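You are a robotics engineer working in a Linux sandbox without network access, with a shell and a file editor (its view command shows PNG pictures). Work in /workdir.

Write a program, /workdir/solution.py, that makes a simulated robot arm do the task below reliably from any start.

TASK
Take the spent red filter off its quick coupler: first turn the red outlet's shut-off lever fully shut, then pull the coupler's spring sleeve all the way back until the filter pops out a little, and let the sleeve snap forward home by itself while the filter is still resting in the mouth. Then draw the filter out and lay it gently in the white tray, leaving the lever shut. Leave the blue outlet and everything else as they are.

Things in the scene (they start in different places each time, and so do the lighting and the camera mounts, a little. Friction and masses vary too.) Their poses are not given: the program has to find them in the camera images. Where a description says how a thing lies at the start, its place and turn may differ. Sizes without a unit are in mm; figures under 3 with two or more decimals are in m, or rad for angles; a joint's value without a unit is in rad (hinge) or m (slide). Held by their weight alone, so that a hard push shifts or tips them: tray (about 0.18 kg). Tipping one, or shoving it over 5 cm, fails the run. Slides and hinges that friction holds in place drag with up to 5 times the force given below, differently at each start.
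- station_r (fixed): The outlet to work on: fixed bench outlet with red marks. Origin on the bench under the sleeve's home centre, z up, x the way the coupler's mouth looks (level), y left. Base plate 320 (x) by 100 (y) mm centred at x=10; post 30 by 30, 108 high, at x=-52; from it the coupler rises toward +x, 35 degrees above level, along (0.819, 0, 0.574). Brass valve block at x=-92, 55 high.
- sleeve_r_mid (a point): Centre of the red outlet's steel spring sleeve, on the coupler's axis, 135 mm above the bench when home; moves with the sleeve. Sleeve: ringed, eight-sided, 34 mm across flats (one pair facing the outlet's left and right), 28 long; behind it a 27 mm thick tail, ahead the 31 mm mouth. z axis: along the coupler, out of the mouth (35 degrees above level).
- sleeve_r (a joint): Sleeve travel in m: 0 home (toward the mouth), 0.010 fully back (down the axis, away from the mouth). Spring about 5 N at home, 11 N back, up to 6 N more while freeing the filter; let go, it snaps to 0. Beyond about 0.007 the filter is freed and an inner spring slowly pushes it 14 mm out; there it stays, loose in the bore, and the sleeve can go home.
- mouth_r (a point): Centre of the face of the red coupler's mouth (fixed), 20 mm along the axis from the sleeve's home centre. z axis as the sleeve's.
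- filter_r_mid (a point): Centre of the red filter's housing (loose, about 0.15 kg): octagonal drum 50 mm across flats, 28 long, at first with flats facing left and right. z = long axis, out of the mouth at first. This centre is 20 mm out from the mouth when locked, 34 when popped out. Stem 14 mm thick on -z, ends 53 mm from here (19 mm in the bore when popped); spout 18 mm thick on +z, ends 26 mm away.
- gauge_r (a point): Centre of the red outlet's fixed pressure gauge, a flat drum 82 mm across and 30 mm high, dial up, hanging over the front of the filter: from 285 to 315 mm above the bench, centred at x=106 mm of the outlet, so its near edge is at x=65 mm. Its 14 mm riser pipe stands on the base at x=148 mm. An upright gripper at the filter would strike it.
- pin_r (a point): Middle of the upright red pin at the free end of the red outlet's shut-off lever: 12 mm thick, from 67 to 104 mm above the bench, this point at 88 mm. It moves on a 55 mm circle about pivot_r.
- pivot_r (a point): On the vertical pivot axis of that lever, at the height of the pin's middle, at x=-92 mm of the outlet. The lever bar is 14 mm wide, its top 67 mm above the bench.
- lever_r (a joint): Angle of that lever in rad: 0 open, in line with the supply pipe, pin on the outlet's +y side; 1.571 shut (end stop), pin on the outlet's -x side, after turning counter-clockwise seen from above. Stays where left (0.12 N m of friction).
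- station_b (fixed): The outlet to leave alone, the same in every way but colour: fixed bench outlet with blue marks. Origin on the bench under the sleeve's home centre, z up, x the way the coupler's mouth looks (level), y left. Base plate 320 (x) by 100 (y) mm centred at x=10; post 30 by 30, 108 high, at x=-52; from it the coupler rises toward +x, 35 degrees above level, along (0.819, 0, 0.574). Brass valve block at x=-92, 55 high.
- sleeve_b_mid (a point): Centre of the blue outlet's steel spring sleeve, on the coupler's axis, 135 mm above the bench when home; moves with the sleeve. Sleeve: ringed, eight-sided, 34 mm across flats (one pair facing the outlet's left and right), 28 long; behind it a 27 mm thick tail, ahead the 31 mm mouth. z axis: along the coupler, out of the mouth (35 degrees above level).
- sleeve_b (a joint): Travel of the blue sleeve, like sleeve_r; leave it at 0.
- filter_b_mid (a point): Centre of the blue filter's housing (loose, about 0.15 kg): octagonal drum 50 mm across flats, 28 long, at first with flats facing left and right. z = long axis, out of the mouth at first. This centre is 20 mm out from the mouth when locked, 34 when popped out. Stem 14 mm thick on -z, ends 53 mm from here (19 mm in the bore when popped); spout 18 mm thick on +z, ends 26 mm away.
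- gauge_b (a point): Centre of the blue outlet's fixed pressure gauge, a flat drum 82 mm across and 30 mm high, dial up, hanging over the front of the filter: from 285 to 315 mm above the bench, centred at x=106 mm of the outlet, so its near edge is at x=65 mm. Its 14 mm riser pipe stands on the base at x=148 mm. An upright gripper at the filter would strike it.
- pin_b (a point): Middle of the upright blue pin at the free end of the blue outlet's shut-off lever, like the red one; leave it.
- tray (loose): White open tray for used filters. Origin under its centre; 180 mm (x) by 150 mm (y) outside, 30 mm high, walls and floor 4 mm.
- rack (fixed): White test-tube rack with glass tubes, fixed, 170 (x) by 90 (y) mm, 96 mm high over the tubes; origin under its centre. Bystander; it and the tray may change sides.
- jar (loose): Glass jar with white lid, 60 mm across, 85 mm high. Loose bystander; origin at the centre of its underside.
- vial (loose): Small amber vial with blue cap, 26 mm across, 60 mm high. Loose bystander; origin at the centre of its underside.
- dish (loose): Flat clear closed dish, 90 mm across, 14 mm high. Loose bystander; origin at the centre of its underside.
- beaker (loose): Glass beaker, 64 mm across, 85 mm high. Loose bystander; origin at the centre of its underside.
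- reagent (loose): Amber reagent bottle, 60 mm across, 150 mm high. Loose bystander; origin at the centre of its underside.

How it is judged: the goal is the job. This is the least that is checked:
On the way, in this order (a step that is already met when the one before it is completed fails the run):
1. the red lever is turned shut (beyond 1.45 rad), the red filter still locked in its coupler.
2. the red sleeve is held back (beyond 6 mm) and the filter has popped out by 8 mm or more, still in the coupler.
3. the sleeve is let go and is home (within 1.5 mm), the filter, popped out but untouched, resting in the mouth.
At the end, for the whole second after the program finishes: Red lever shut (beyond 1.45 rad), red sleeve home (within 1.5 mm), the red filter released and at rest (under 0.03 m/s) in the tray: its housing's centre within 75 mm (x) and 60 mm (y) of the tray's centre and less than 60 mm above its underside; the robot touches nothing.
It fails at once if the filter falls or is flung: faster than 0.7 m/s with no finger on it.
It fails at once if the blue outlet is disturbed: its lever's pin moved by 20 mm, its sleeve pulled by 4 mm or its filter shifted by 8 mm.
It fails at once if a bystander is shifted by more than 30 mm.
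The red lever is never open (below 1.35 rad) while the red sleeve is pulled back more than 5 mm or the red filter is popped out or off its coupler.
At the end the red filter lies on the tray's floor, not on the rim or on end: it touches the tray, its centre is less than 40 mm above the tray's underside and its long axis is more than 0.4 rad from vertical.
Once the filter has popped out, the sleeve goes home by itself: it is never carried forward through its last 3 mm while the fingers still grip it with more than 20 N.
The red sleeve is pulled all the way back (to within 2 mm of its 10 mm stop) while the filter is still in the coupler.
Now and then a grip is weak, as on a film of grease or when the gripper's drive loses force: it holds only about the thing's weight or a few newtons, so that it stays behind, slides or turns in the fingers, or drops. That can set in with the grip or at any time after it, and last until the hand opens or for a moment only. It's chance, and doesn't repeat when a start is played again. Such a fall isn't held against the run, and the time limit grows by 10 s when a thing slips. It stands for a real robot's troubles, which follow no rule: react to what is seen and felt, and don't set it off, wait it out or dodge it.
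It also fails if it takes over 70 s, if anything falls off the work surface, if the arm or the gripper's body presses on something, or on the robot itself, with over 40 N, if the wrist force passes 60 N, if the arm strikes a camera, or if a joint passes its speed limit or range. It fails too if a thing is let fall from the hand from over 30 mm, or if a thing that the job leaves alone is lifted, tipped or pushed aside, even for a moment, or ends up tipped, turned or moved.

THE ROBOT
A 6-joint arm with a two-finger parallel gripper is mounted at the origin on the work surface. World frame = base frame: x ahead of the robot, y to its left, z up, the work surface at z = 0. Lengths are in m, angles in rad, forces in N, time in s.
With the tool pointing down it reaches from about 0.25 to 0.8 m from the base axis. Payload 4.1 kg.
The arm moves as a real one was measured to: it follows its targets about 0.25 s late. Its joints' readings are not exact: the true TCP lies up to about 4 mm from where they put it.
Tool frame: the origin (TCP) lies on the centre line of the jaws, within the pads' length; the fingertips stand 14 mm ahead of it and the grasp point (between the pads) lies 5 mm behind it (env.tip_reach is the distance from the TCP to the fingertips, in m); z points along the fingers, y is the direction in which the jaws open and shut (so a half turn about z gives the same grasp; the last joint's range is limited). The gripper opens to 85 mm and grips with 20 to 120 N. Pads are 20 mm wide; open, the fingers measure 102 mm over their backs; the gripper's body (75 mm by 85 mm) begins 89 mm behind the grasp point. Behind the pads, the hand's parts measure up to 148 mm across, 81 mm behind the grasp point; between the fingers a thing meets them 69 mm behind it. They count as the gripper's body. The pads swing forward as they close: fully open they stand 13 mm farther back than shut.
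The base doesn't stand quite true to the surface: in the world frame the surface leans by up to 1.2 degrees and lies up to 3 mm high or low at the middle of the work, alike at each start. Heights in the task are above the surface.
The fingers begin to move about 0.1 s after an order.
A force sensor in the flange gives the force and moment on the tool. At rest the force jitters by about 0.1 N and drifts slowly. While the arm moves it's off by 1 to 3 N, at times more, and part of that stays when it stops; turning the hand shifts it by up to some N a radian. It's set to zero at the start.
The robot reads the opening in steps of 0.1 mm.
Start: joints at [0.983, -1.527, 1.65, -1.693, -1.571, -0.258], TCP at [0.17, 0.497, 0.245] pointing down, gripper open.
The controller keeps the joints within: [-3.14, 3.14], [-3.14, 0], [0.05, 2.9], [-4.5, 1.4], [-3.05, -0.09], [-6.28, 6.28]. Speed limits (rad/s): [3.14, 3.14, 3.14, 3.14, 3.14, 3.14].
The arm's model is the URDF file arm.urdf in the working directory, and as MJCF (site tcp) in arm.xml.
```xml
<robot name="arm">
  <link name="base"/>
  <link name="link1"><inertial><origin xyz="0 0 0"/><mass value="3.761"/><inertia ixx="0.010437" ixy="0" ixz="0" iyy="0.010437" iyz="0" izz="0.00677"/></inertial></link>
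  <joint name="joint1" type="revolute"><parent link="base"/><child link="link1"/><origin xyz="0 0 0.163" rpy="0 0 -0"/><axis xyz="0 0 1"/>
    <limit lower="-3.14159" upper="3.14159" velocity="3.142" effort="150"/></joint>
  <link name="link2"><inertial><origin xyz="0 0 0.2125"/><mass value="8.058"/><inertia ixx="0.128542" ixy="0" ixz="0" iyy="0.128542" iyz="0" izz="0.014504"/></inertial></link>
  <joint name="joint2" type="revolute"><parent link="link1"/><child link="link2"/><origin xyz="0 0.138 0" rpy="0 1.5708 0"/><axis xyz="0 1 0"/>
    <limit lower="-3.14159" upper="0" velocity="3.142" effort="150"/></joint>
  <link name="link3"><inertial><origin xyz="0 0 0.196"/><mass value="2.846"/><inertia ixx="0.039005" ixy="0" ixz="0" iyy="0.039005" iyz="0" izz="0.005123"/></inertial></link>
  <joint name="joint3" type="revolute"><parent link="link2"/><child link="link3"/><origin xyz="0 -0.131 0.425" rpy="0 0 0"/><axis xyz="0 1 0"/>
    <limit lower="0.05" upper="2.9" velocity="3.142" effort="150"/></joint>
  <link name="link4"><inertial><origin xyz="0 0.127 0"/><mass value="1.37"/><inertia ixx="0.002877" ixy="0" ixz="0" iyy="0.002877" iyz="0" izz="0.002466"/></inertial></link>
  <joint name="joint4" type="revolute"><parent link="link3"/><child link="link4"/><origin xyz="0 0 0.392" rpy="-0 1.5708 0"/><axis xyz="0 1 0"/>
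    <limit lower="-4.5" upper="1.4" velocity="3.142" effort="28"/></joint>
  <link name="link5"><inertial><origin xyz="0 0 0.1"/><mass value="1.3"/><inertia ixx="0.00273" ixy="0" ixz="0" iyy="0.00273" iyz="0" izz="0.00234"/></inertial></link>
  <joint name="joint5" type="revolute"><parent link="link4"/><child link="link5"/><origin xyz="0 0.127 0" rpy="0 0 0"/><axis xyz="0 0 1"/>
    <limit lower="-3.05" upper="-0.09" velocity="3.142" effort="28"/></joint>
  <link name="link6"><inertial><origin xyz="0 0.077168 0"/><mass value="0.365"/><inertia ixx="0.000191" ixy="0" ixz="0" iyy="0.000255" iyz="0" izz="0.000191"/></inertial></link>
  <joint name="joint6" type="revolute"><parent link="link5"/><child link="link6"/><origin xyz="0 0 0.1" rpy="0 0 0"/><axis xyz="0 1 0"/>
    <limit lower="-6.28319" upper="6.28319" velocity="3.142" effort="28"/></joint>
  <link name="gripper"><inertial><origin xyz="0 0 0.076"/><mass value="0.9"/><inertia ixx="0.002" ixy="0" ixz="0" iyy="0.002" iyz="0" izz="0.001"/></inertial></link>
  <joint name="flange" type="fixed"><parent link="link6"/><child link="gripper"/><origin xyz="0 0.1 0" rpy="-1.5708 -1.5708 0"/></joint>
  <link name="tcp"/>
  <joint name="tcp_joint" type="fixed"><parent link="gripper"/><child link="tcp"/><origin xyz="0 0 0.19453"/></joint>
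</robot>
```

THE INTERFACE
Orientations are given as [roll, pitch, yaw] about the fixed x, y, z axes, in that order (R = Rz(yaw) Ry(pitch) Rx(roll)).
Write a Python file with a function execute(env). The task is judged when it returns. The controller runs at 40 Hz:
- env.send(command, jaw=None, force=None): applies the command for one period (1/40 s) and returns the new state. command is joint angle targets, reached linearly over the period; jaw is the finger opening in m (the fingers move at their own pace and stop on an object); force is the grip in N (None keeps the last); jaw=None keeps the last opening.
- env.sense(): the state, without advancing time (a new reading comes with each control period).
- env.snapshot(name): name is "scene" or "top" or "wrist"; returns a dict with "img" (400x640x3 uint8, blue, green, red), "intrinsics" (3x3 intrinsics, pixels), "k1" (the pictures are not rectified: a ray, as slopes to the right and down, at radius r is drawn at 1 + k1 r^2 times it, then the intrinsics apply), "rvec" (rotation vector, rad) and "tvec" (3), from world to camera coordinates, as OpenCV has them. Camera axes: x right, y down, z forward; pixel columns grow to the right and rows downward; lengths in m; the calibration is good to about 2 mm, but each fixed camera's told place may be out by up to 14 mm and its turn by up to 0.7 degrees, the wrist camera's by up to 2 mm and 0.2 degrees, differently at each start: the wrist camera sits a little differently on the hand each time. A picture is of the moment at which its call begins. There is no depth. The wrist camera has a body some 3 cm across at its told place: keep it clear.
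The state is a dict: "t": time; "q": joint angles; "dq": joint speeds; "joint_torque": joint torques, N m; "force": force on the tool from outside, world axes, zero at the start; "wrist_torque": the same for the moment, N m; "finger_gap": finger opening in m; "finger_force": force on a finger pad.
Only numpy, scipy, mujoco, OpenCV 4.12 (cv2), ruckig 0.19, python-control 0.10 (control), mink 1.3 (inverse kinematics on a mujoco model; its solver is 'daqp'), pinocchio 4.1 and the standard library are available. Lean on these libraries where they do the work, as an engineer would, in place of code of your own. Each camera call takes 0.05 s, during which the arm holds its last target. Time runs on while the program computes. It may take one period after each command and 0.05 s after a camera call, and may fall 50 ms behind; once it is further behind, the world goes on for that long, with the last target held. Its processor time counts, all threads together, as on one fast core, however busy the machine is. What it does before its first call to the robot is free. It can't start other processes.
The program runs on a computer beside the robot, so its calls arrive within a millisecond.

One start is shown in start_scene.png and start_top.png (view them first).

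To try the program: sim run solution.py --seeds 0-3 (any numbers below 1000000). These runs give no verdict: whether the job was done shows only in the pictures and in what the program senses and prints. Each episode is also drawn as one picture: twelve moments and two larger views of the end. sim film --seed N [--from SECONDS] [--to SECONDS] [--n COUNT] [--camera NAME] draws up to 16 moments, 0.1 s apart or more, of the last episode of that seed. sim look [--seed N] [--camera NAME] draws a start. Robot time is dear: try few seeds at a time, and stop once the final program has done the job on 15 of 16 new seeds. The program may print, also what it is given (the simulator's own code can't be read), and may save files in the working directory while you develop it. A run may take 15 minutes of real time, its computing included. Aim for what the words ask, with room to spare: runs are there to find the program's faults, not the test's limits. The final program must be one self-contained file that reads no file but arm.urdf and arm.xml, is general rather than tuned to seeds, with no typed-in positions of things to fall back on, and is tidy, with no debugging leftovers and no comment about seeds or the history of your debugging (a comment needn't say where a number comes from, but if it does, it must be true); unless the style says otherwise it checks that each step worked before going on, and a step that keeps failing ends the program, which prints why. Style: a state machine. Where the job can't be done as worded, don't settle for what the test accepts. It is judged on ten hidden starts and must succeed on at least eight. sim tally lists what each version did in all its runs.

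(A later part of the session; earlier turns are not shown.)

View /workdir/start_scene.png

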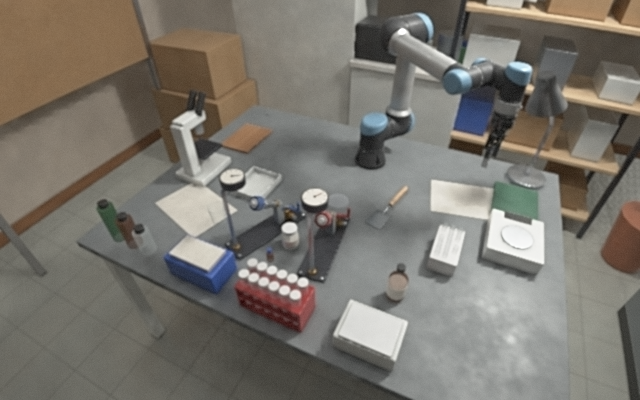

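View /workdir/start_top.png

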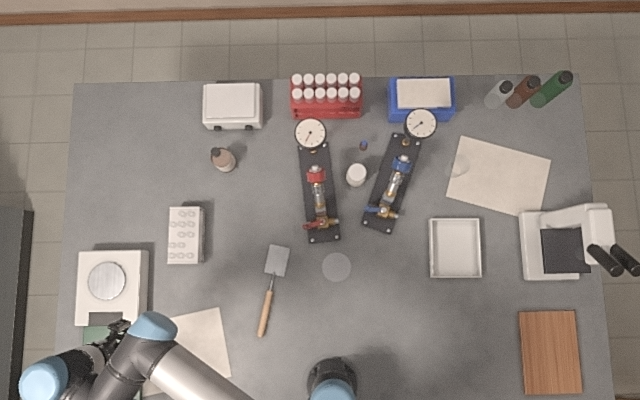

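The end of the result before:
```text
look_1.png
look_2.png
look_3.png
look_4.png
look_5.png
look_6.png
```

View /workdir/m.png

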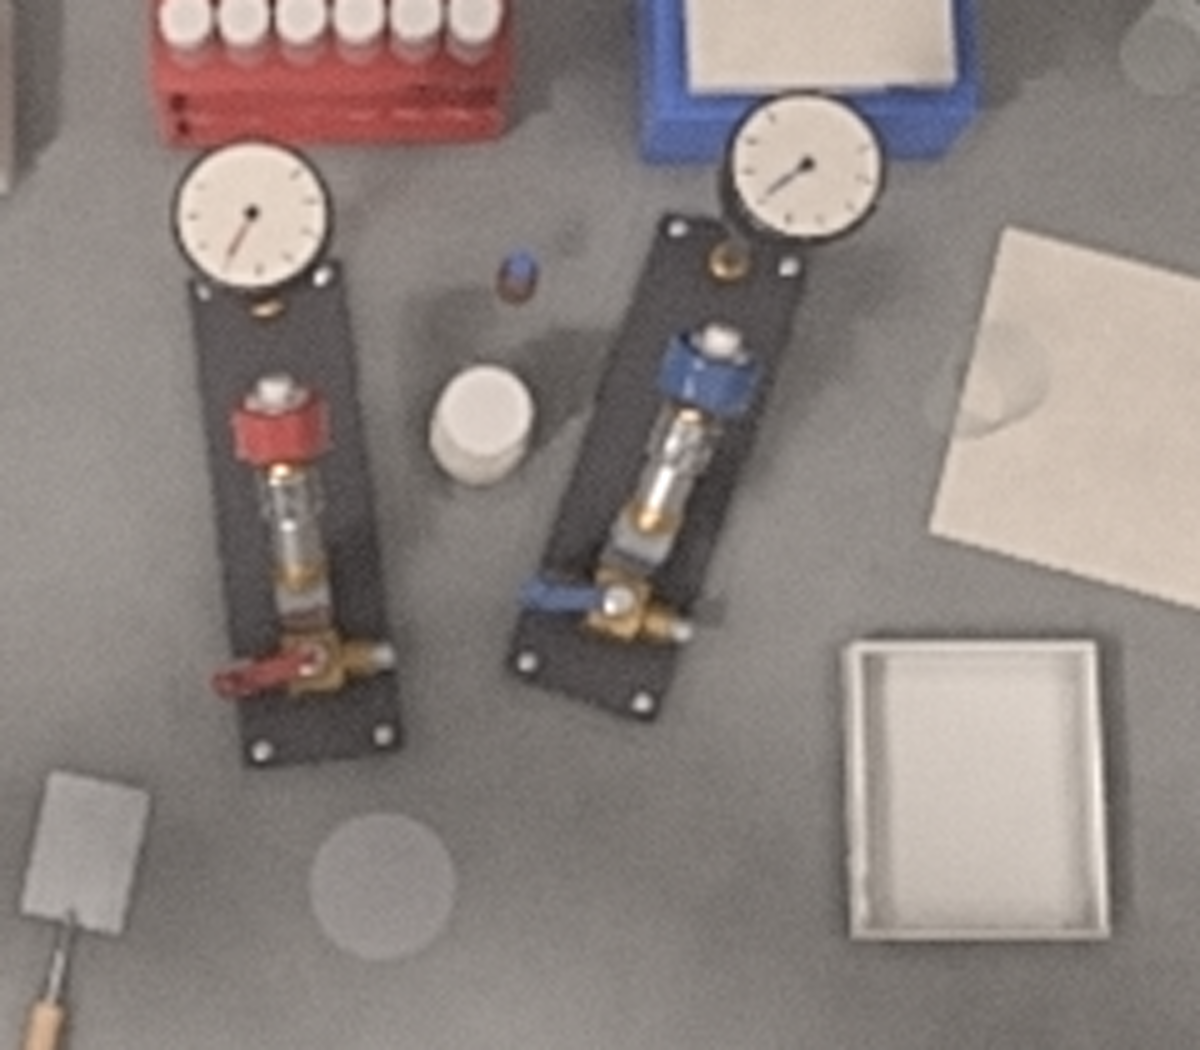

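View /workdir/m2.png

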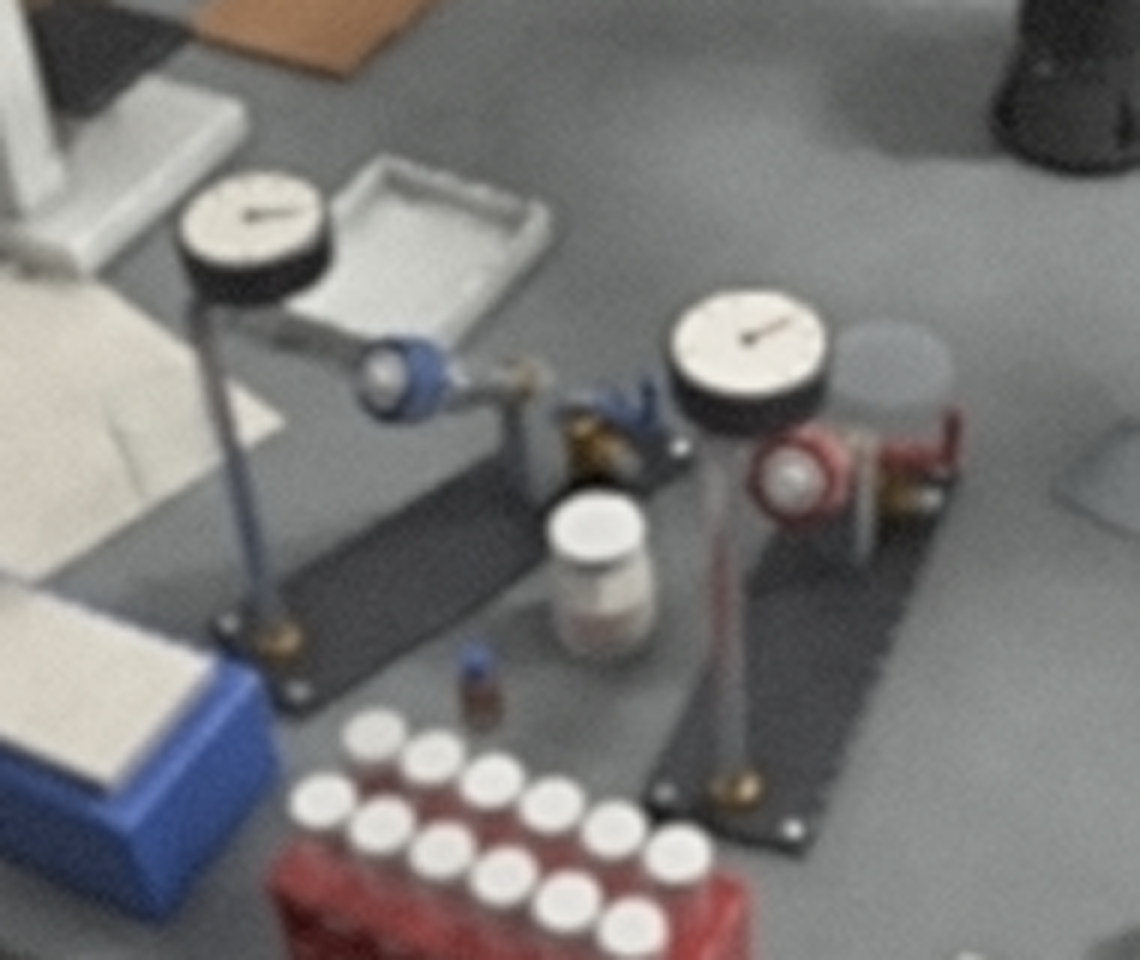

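```bash
cd /workdir; cat > base.py <<'E'
import numpy as np, cv2, mujoco, mink, ruckig
from scipy.spatial.transform import Rotation as Rot
from scipy.optimize import least_squares
DT=1/40
TILT=np.radians(35)
AXIS=np.array([np.cos(TILT),0,np.sin(TILT)])
SLEEVE=np.array([0,0,.135])
def pose(p=(0,0,0),R=np.eye(3)):
    T=np.eye(4);T[:3,:3]=R;T[:3,3]=p;return T
def rot(ax,a): return Rot.from_euler(ax,a).as_matrix()
def apply(T,P): return np.asarray(P)@T[:3,:3].T+T[:3,3]
def hand(p,yaw=0,tilt=0): return pose(p,rot('z',yaw)@rot('y',-tilt)@np.diag([1.,-1,-1]))
class View:
    def __init__(s,c):
        s.img=c['img'];s.K=np.array(c['intrinsics']);s.k1=c['k1']
        s.R=cv2.Rodrigues(np.array(c['rvec'],float))[0];s.t=np.array(c['tvec']).ravel();s.eye=-s.R.T@s.t
    def project(s,P):
        c=np.asarray(P)@s.R.T+s.t;n=c[...,:2]/c[...,2:]
        n=n*(1+s.k1*np.minimum((n*n).sum(-1,keepdims=True),2))
        return n*s.K[[0,1],[0,1]]+s.K[:2,2]
    def on_plane(s,uv,z):
        n=cv2.undistortPoints(np.array(uv,float).reshape(-1,1,2),s.K,np.array([s.k1,0,0,0])).reshape(-1,2)
        d=np.c_[n,np.ones(len(n))]@s.R
        return s.eye+d*((z-s.eye[2])/d[:,2:])
def sample(im,uv):
    u=uv.astype(np.float32); sh=u.shape[:-1]; u=u.reshape(-1,sh[-1],2)
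    return cv2.remap(im,u,None,cv2.INTER_LINEAR,borderMode=cv2.BORDER_REPLICATE).reshape(sh+im.shape[2:])
def redness(img):
    f=img.astype(np.float32);b,g,r=cv2.split(f)
    return (r-g-np.maximum(g-b,0))/(r+25)
def coarse(v):
    red=redness(cv2.GaussianBlur(v.img,(0,0),1));gray=cv2.GaussianBlur(v.img.max(2),(0,0),1).astype(np.float32)
    n,lab,st,cen=cv2.connectedComponentsWithStats((red>.25).astype(np.uint8))
    F=SLEEVE+.04*AXIS;best=(-9,)
    yaws=np.radians(np.arange(-180,180,2));Rs=Rot.from_euler('z',yaws).as_matrix()
    lever=np.array([[-.092,y,.07] for y in (.02,.035,.05)])
    plate=np.array([[x,y,.008] for x in (-.125,-.05,0,.05,.1) for y in (-.038,.038)])
    dial=np.array([[.106+.02*np.cos(a),.02*np.sin(a),.315] for a in np.arange(8)*np.pi/4])
    for i in range(1,n):
        if not 60<st[i,4]<700: continue
        c=v.on_plane(cen[i],F[2]+.01)[0];c[2]=F[2]
        at=lambda im,P:sample(im,v.project(c+(P-F)@Rs.transpose(0,2,1))).mean(1)
        sc=2*at(red,lever)+(at(gray,dial)-at(gray,plate))/160
        k=sc.argmax()
        if sc[k]>best[0]:best=(sc[k],pose(c-Rs[k]@F,Rs[k]))
    return best
class Arm:
    def __init__(s,env):
        s.env=env;s.m=mujoco.MjModel.from_xml_path('arm.xml');s.d=mujoco.MjData(s.m)
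        s.cfg=mink.Configuration(s.m);s.task=mink.FrameTask('tcp','site',1.,1.)
        s.s=env.sense();s.q=np.array(s.s['q']);s.T=s.fk(s.q);s.log=[]
    def fk(s,q):
        s.d.qpos[:]=q;mujoco.mj_kinematics(s.m,s.d);x=s.d.site('tcp');return pose(x.xpos,x.xmat.reshape(3,3))
    def ik(s,T):
        s.cfg.update(s.q);s.task.set_target(mink.SE3.from_matrix(T))
        for _ in range(3): s.cfg.integrate_inplace(mink.solve_ik(s.cfg,[s.task],1.,'daqp',1e-9,limits=[]),1.)
        return s.cfg.q.copy()
    def step(s,T=None,**k):
        if T is not None: s.q=s.ik(T);s.T=T
        s.s=s.env.send(s.q,**k);s.log.append((s.s,s.T,s.fk(s.s['q'])))
    def wait(s,t,**k):
        for _ in range(round(t/DT)): s.step(**k)
    def move(s,T,v=.35,a=.8):
        A=s.T;r=Rot.from_matrix(T[:3,:3]@A[:3,:3].T).as_rotvec();L=max(np.linalg.norm(T[:3,3]-A[:3,3]),.25*np.linalg.norm(r),1e-5)
        i=ruckig.InputParameter(1);i.target_position=[L];i.max_velocity=[v];i.max_acceleration=[a];i.max_jerk=[6*a]
        tr=ruckig.Trajectory(1);ruckig.Ruckig(1).calculate(i,tr)
        for t in np.arange(DT,tr.duration+DT,DT):
            u=tr.at_time(min(t,tr.duration))[0][0]/L
            s.step(pose(A[:3,3]+u*(T[:3,3]-A[:3,3]),Rot.from_rotvec(u*r).as_matrix()@A[:3,:3]))
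E
cat > body.py <<'E'
import pickle
np.set_printoptions(precision=4,suppress=True,linewidth=150)
def execute(env):
    A=Arm(env);out={}
    def snap(n,k):
        c=env.snapshot(n);out[k]=(c,A.fk(env.sense()['q']));v=View(c)
        if n=='wrist':print(k,apply(np.linalg.inv(out[k][1]),v.eye),(np.linalg.inv(A.T)@out[k][1])[:3,3])
        return v
    v=snap('top','top');snap('scene','scene');sc,S=coarse(v);print(sc,S[:3,3],np.degrees(np.arctan2(S[1,0],S[0,0])))
    out['S']=S
    T=A.T.copy();T[2,3]=.33;A.move(T)
    for k,T in enumerate([hand([-.13,0,.33],0,.35),hand([-.12,0,.24],0,.2),hand([-.07,0,.235],0,TILT)]):
        A.move(S@T);A.wait(.6);snap('wrist',f'w{k}')
    pickle.dump((out,A.log),open('d/p1_%d.pk'%abs(S[1,3]*1e4),'wb'))
E
cat base.py body.py > probe1.py; sim run probe1.py --seeds 1-3; ls d
```

```text
seed 1: ran (8.85 s)
  peaks (forces smoothed over 0.04 s; joint_speed as a share of its limit): {'wrist_N': 0.93, 'joint_speed': 0.5}
  printed:
    1.1855533 [ 0.5024 -0.2312  0.    ] 9.999999999999998
    w0 [ 0.0828  0.0181 -0.1737] [-0.     -0.0001 -0.    ]
    w1 [ 0.0828  0.0182 -0.1738] [ 0.     -0.     -0.0001]
    w2 [ 0.0828  0.0182 -0.1737] [-0. -0. -0.]
seed 2: ran (7.87 s, 0.07 s of it while the program computed)
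  peaks (forces smoothed over 0.04 s; joint_speed as a share of its limit): {'wrist_N': 0.79, 'joint_speed': 0.33}
  printed:
    1.3476925 [0.505 0.125 0.   ] -22.0
    w0 [ 0.0828  0.0181 -0.1737] [-0.0001 -0.0001 -0.    ]
    w1 [ 0.0828  0.0181 -0.1738] [ 0.      0.     -0.0001]
    w2 [ 0.0828  0.0181 -0.1737] [-0. -0. -0.]
seed 3: ran (8.65 s)
  peaks (forces smoothed over 0.04 s; joint_speed as a share of its limit): {'wrist_N': 0.92, 'joint_speed': 0.4}
  printed:
    1.4760592 [ 0.5633 -0.1461  0.    ] 6.000000000000001
    w0 [ 0.0828  0.0181 -0.1737] [-0.     -0.0001 -0.    ]
    w1 [ 0.0828  0.0182 -0.1738] [ 0.      0.     -0.0001]
    w2 [ 0.0828  0.0182 -0.1737] [-0.0001 -0.      0.    ]
seed 1 drawn, picture: /workdir/pics/film_4_1.png
seed 2 drawn, picture: /workdir/pics/film_4_2.png
seed 3 drawn, picture: /workdir/pics/film_4_3.png
3 run
p0_scene.png
p0_top.png
p0_wrist.png
p1_1249.pk
p1_1460.pk
p1_2311.pk
```

```bash
cd /workdir; python3 -c "
import cv2,pickle,glob,numpy as np
R=[]
for f in sorted(glob.glob('d/p1*')):
    o,l=pickle.load(open(f,'rb'));R.append(np.hstack([o[k][0]['img'] for k in ('w0','w1','w2')]))
cv2.imwrite('m.png',np.vstack(R))
cv2.imwrite('m2.png',cv2.resize(np.hstack([o[k][0]['img'][:,170:420] for k in ('w1','w2')]),None,fx=3,fy=3,interpolation=cv2.INTER_CUBIC))"
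```

View /workdir/m.png

View /workdir/m2.png

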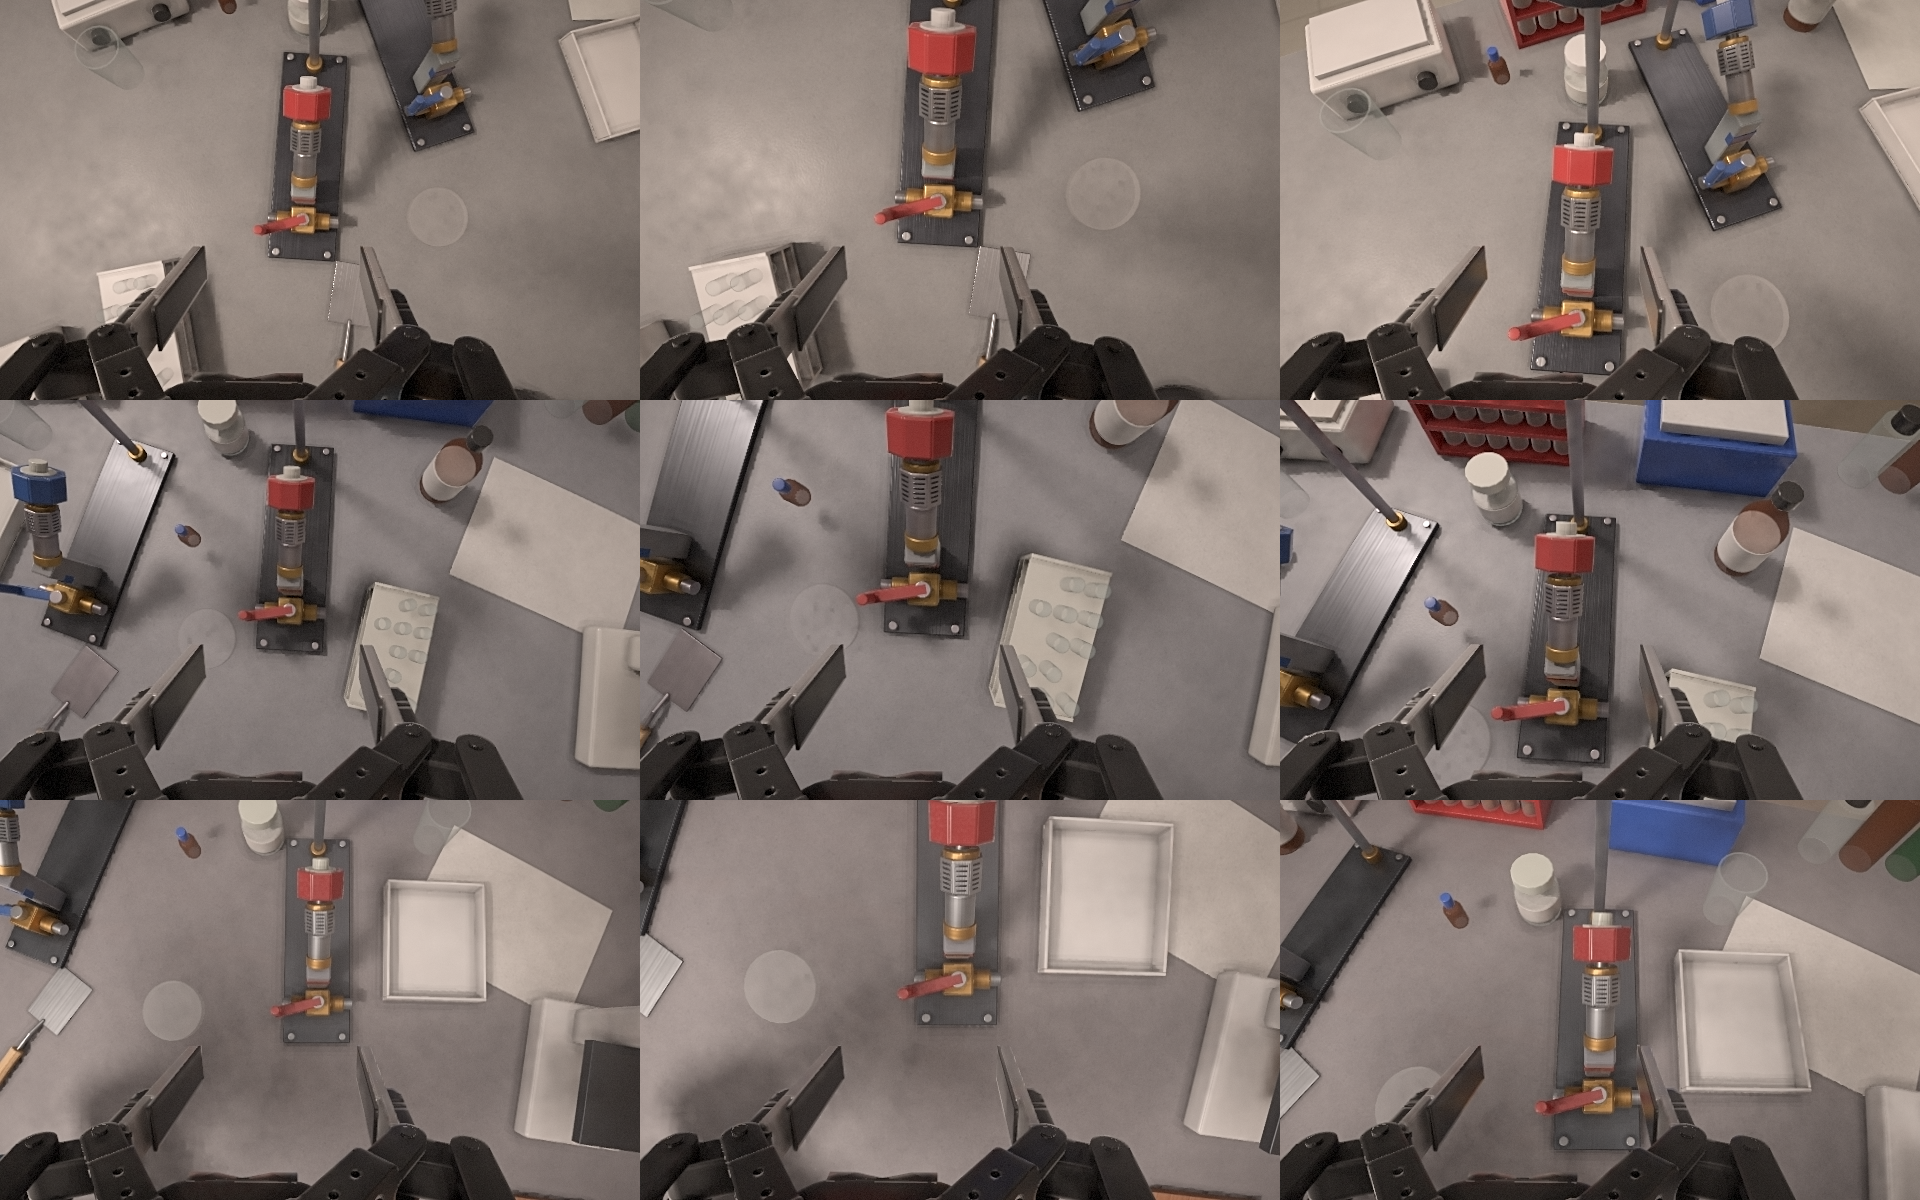

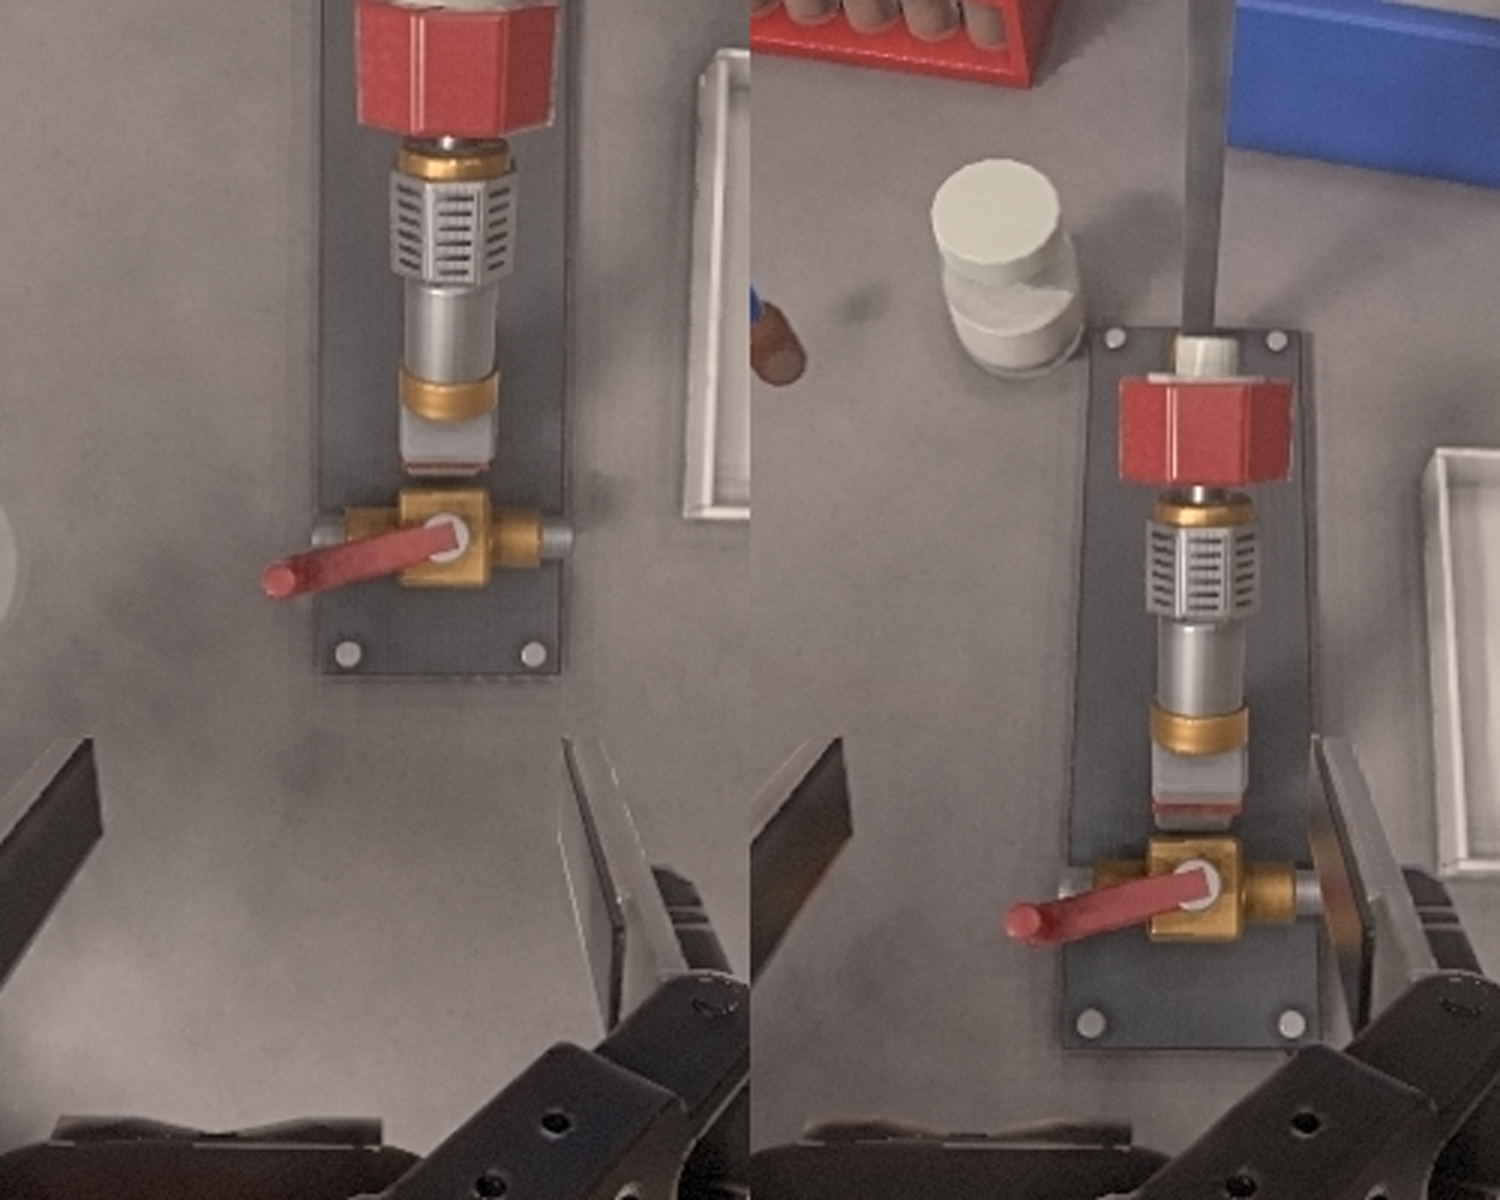

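```bash
cd /workdir; cat > fit.py <<'E'
from base import *
import pickle,glob,time
np.set_printoptions(precision=4,suppress=True,linewidth=150)
def prism(r,n,z0,z1,c=(0,0)):
    a=(np.arange(n)+.5)*2*np.pi/n
    return np.array([[c[0]+r*np.cos(t),c[1]+r*np.sin(t),z] for t in a for z in (z0,z1)])
DRUM=prism(.025/np.cos(np.pi/8),8,-.014,.014)
COUP=pose(SLEEVE,rot('y',np.pi/2-TILT))
def lever(back=.004,th=.008,end=.055):
    return np.vstack([prism(.006,16,.067,.104,(0,.055)),[[x,y,z] for x in(-.007,.007) for y in (-back,end) for z in (.067-th,.067)]])
a=np.arange(32)*np.pi/16;DIRS=np.array([np.cos(a),np.sin(a)])
def blobs(v):
    red=redness(v.img)
    n,lab,st,cen=cv2.connectedComponentsWithStats(cv2.morphologyEx((red>.22).astype(np.uint8),cv2.MORPH_OPEN,np.ones((3,3))))
    out=[]
    for i in range(1,n):
        if st[i,4]<60: continue
        y,x=np.nonzero(lab==i);out.append((cen[i],st[i,4],(np.c_[x,y]@DIRS).max(0)+.4))
    return out
if __name__=='__main__':
  rows=[]
  for f in sorted(glob.glob('d/p1*')):
    o,l=pickle.load(open(f,'rb'));S0=o['S'];V=[View(o[k][0]) for k in ('w0','w2')]
    def parts(x):
        S=S0@pose(x[:3],Rot.from_rotvec(x[3:6]).as_matrix())
        return apply(S@COUP@pose([0,0,.04]),DRUM),apply(S@pose([-.092,0,0],rot('z',x[6])),lever(*x[7:]))
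    x0=np.r_[np.zeros(7),.004,.008,.055];obs=[]
    for v in V:
        B=blobs(v)
        for j,P in enumerate(parts(x0)):
            s=(v.project(P)@DIRS).max(0);obs.append((v,j,min(B,key=lambda b:np.abs(b[2]-s).mean()+3*np.abs((b[2]-s)+np.roll(b[2]-s,16)).mean())[2]))
    def res(x):
        P=parts(x);return np.concatenate([(v.project(P[j])@DIRS).max(0)-s for v,j,s in obs]+[x[3:5]/.01,(x[7:]-x0[7:])/.003])
    t=time.time();r=least_squares(res,x0,loss='soft_l1',x_scale=.01);print(r.x,np.std(r.fun),time.time()-t)
    print(r.fun[:128].reshape(4,32).mean(1))
    row=[]
    for v in V:
        for im in (v.img.copy(),cv2.cvtColor(np.clip(redness(v.img)*400+60,0,255).astype(np.uint8),8)):
            im=cv2.resize(im,None,fx=3,fy=3,interpolation=cv2.INTER_CUBIC)
            for P in parts(r.x): cv2.polylines(im,[cv2.convexHull((v.project(P)*3+1).round().astype(np.int32))],True,(0,255,0))
            y=int(v.project(parts(r.x)[0].mean(0))[1]*3)-80
            row.append(im[y:y+620,630:1080])
    rows.append(np.hstack(row))
  cv2.imwrite('m.png',np.vstack(rows))
E
python3 fit.py
```

View /workdir/m.png

```text
[-0.0052 -0.0033 -0.003   0.0017  0.0022 -0.0626  0.3226  0.0013  0.0078  0.0554] 0.9503403248909055 0.16943883895874023
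[-0.0528  0.3534  0.2662  0.1955]
[ 0.0059  0.0135 -0.0076  0.0002  0.0214 -0.0645  0.2342  0.001   0.007   0.0535] 0.847141525588396 0.24149107933044434
[0.3027 0.278  0.3347 0.0871]
[ 0.0198 -0.0192 -0.0096  0.0141  0.0017  0.0148  0.2227 -0.0018  0.0067  0.0664] 1.2411700915858068 0.19452953338623047
[0.8743 0.5868 0.2301 0.0334]
```

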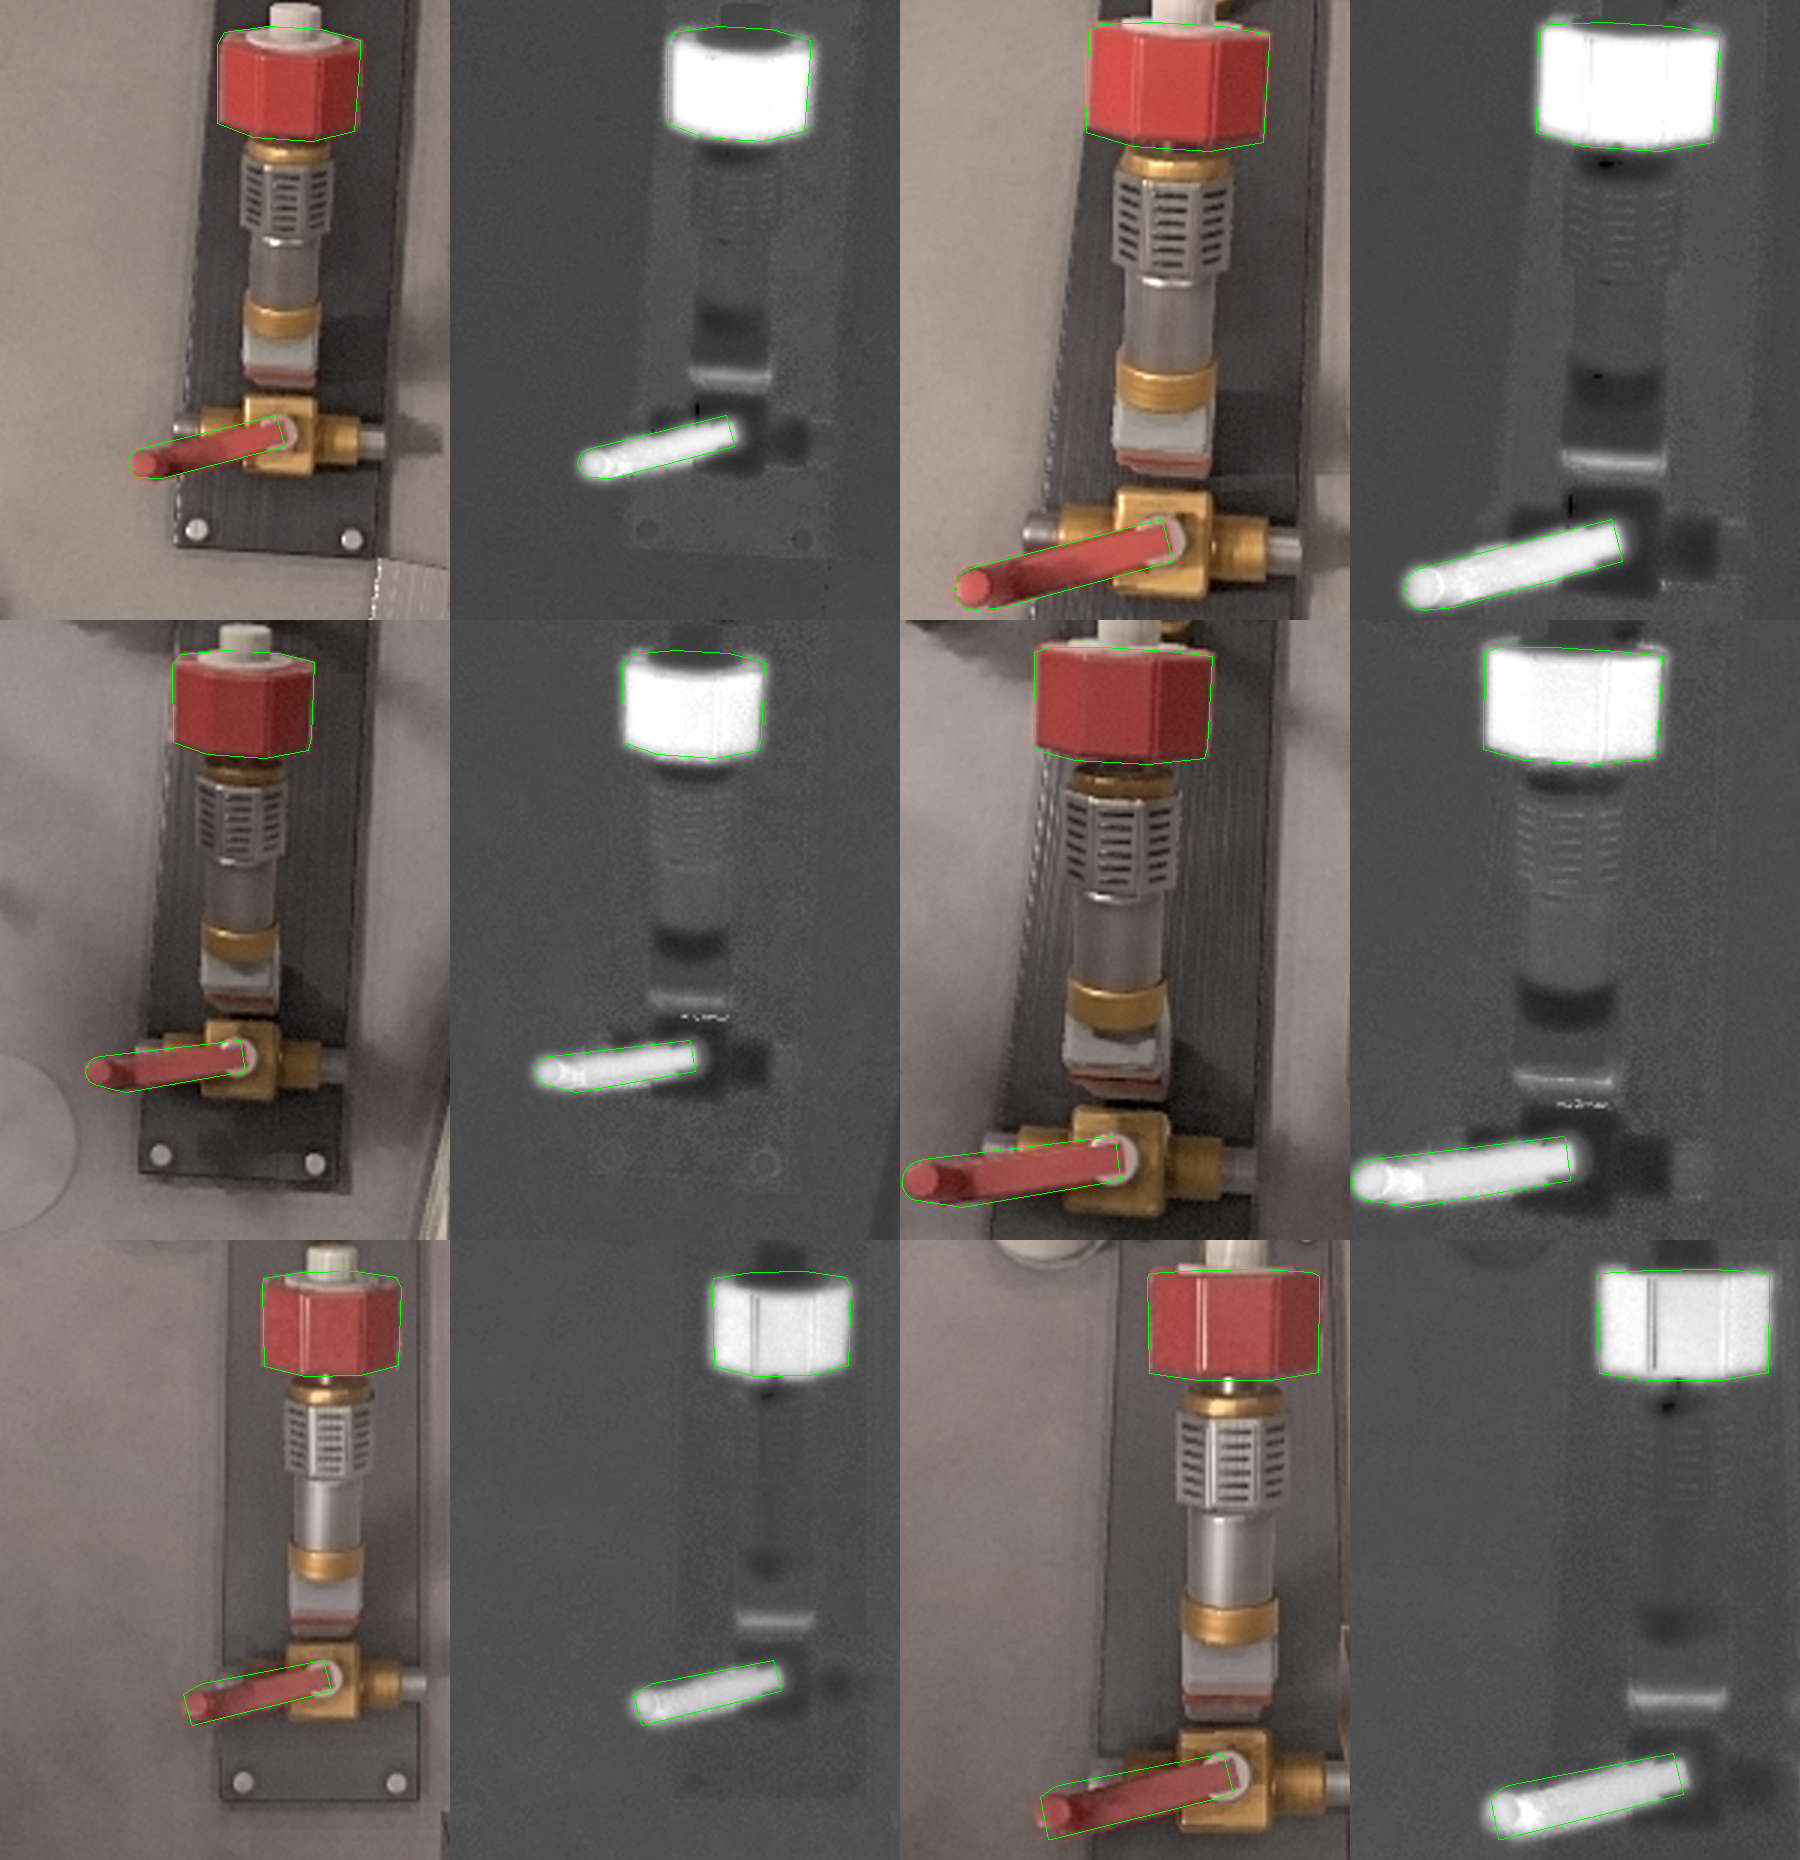

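```bash
cd /workdir; cat > tray.py <<'E'
from base import *
import pickle,glob,time
def tray_scores(view, gray, xy, yaws, z):
    """xy (N,2), yaws (N,)"""
    hx,hy=.088,.073
    u=np.linspace(-.85,.85,9)
    sides=[(np.c_[np.full(9,s*hx),u*hy],(s,0)) for s in(1,-1)]+[(np.c_[u*hx,np.full(9,s*hy)],(0,s)) for s in(1,-1)]
    c,s=np.cos(yaws)[:,None],np.sin(yaws)[:,None]
    def at(P):
        W=np.stack([xy[:,:1]+c*P[:,0]-s*P[:,1],xy[:,1:]+s*P[:,0]+c*P[:,1],np.full((len(xy),len(P)),z)],-1)
        return sample(gray,view.project(W))
    return at,sides
def find_tray(view,centre,half,cell,z=.03):
    g=np.arange(-half[0],half[0],cell),np.arange(-half[1],half[1],cell)
    X,Y=np.meshgrid(centre[0]+g[0],centre[1]+g[1])
    gray=np.log(view.img.min(2).astype(np.float32)+10)
    plan=sample(gray,view.project(np.stack([X,Y,np.full_like(X,z)],-1)))
    plan=cv2.GaussianBlur(plan,(0,0),.7)
    H,W=plan.shape;n=int(np.hypot(H,W))
    nx,ny,k=round(.088/cell),round(.073/cell),round(.007/cell)
    res=[]
    for yaw in np.arange(0,180,3.):
        M=cv2.getRotationMatrix2D((W/2,H/2),yaw,1);M[:,2]+=(n-W)/2,(n-H)/2
        I=cv2.warpAffine(plan,M,(n,n),borderValue=0)
        sh=lambda A,dx,dy:np.roll(A,(-dy,-dx),(0,1))
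        rx=cv2.blur(np.clip(I-np.maximum(sh(I,k,0),sh(I,-k,0)),-.02,.08),(1,2*ny-5))
        ry=cv2.blur(np.clip(I-np.maximum(sh(I,0,k),sh(I,0,-k)),-.02,.08),(2*nx-5,1))
        rx=cv2.dilate(rx,np.ones((1,3)));ry=cv2.dilate(ry,np.ones((3,1)))
        s=[sh(rx,nx,0),sh(rx,-nx,0),sh(ry,0,ny),sh(ry,0,-ny)]
        box=(int(1.3*nx),int(1.3*ny))
        rough=cv2.blur(np.abs(I-cv2.blur(I,(7,7))),box)
        sc=(sum(s)+np.minimum.reduce(s))/5-rough+.05*np.minimum(cv2.blur(I,box)-np.median(plan)-.2,0)
        _,b,_,loc=cv2.minMaxLoc(sc);p=cv2.invertAffineTransform(M)@[*loc,1]
        res.append((b,X[0,0]+p[0]*cell,Y[0,0]+p[1]*cell,np.radians(yaw)))
    res.sort(reverse=True);b=res[0]
    sec=next((r for r in res if np.hypot(r[1]-b[1],r[2]-b[2])>.05),(0,))
    return b,sec[0]
if __name__=='__main__':
  ims=[]
  D=[pickle.load(open(f,'rb'))[0] for f in sorted(glob.glob('d/p1*'))]
  cs=[o['top'][0] for o in D]+[dict(D[0]['top'][0],img=cv2.imread(f)) for f in ('pics/look_4.png','pics/look_5.png','pics/look_6.png','start_top.png')]+[D[2]['w0'][0]]
  for i,c in enumerate(cs):
    v=View(c);t=time.time()
    b,s=find_tray(v,(.5,0),(.35,.7),.003) if i<7 else find_tray(v,(.5,-.4),(.17,.17),.002)
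    print(np.round(b,3),round(s,3),time.time()-t)
    P=apply(pose([b[1],b[2],0],rot('z',b[3])),[[.09,.075,.03],[-.09,.075,.03],[-.09,-.075,.03],[.09,-.075,.03]])
    im=v.img.copy();cv2.polylines(im,[v.project(P).round().astype(np.int32)],True,(0,255,0));ims.append(im)
  cv2.imwrite('m.png',np.vstack([np.hstack(ims[i:i+2]) for i in range(0,8,2)]))
E
OMP_NUM_THREADS=1 python3 tray.py
```

View /workdir/m.png

```text
[ 0.039  0.45  -0.395  3.037] 0.004 1.4037580490112305
[0.016 0.587 0.373 2.827] 0.0 1.3609123229980469
[ 0.056  0.544 -0.403  0.157] 0.007 1.2986829280853271
[ 0.029  0.522 -0.429  0.105] -0.002 1.250842571258545
[0.03  0.546 0.338 3.089] 0.0 1.1010828018188477
[ 0.055  0.54  -0.341  0.209] -0.001 0.7260558605194092
[ 0.035  0.441 -0.404  0.   ] 0.0 0.6297416687011719
[ 0.078  0.553 -0.416  0.157] 0 0.14908075332641602
```

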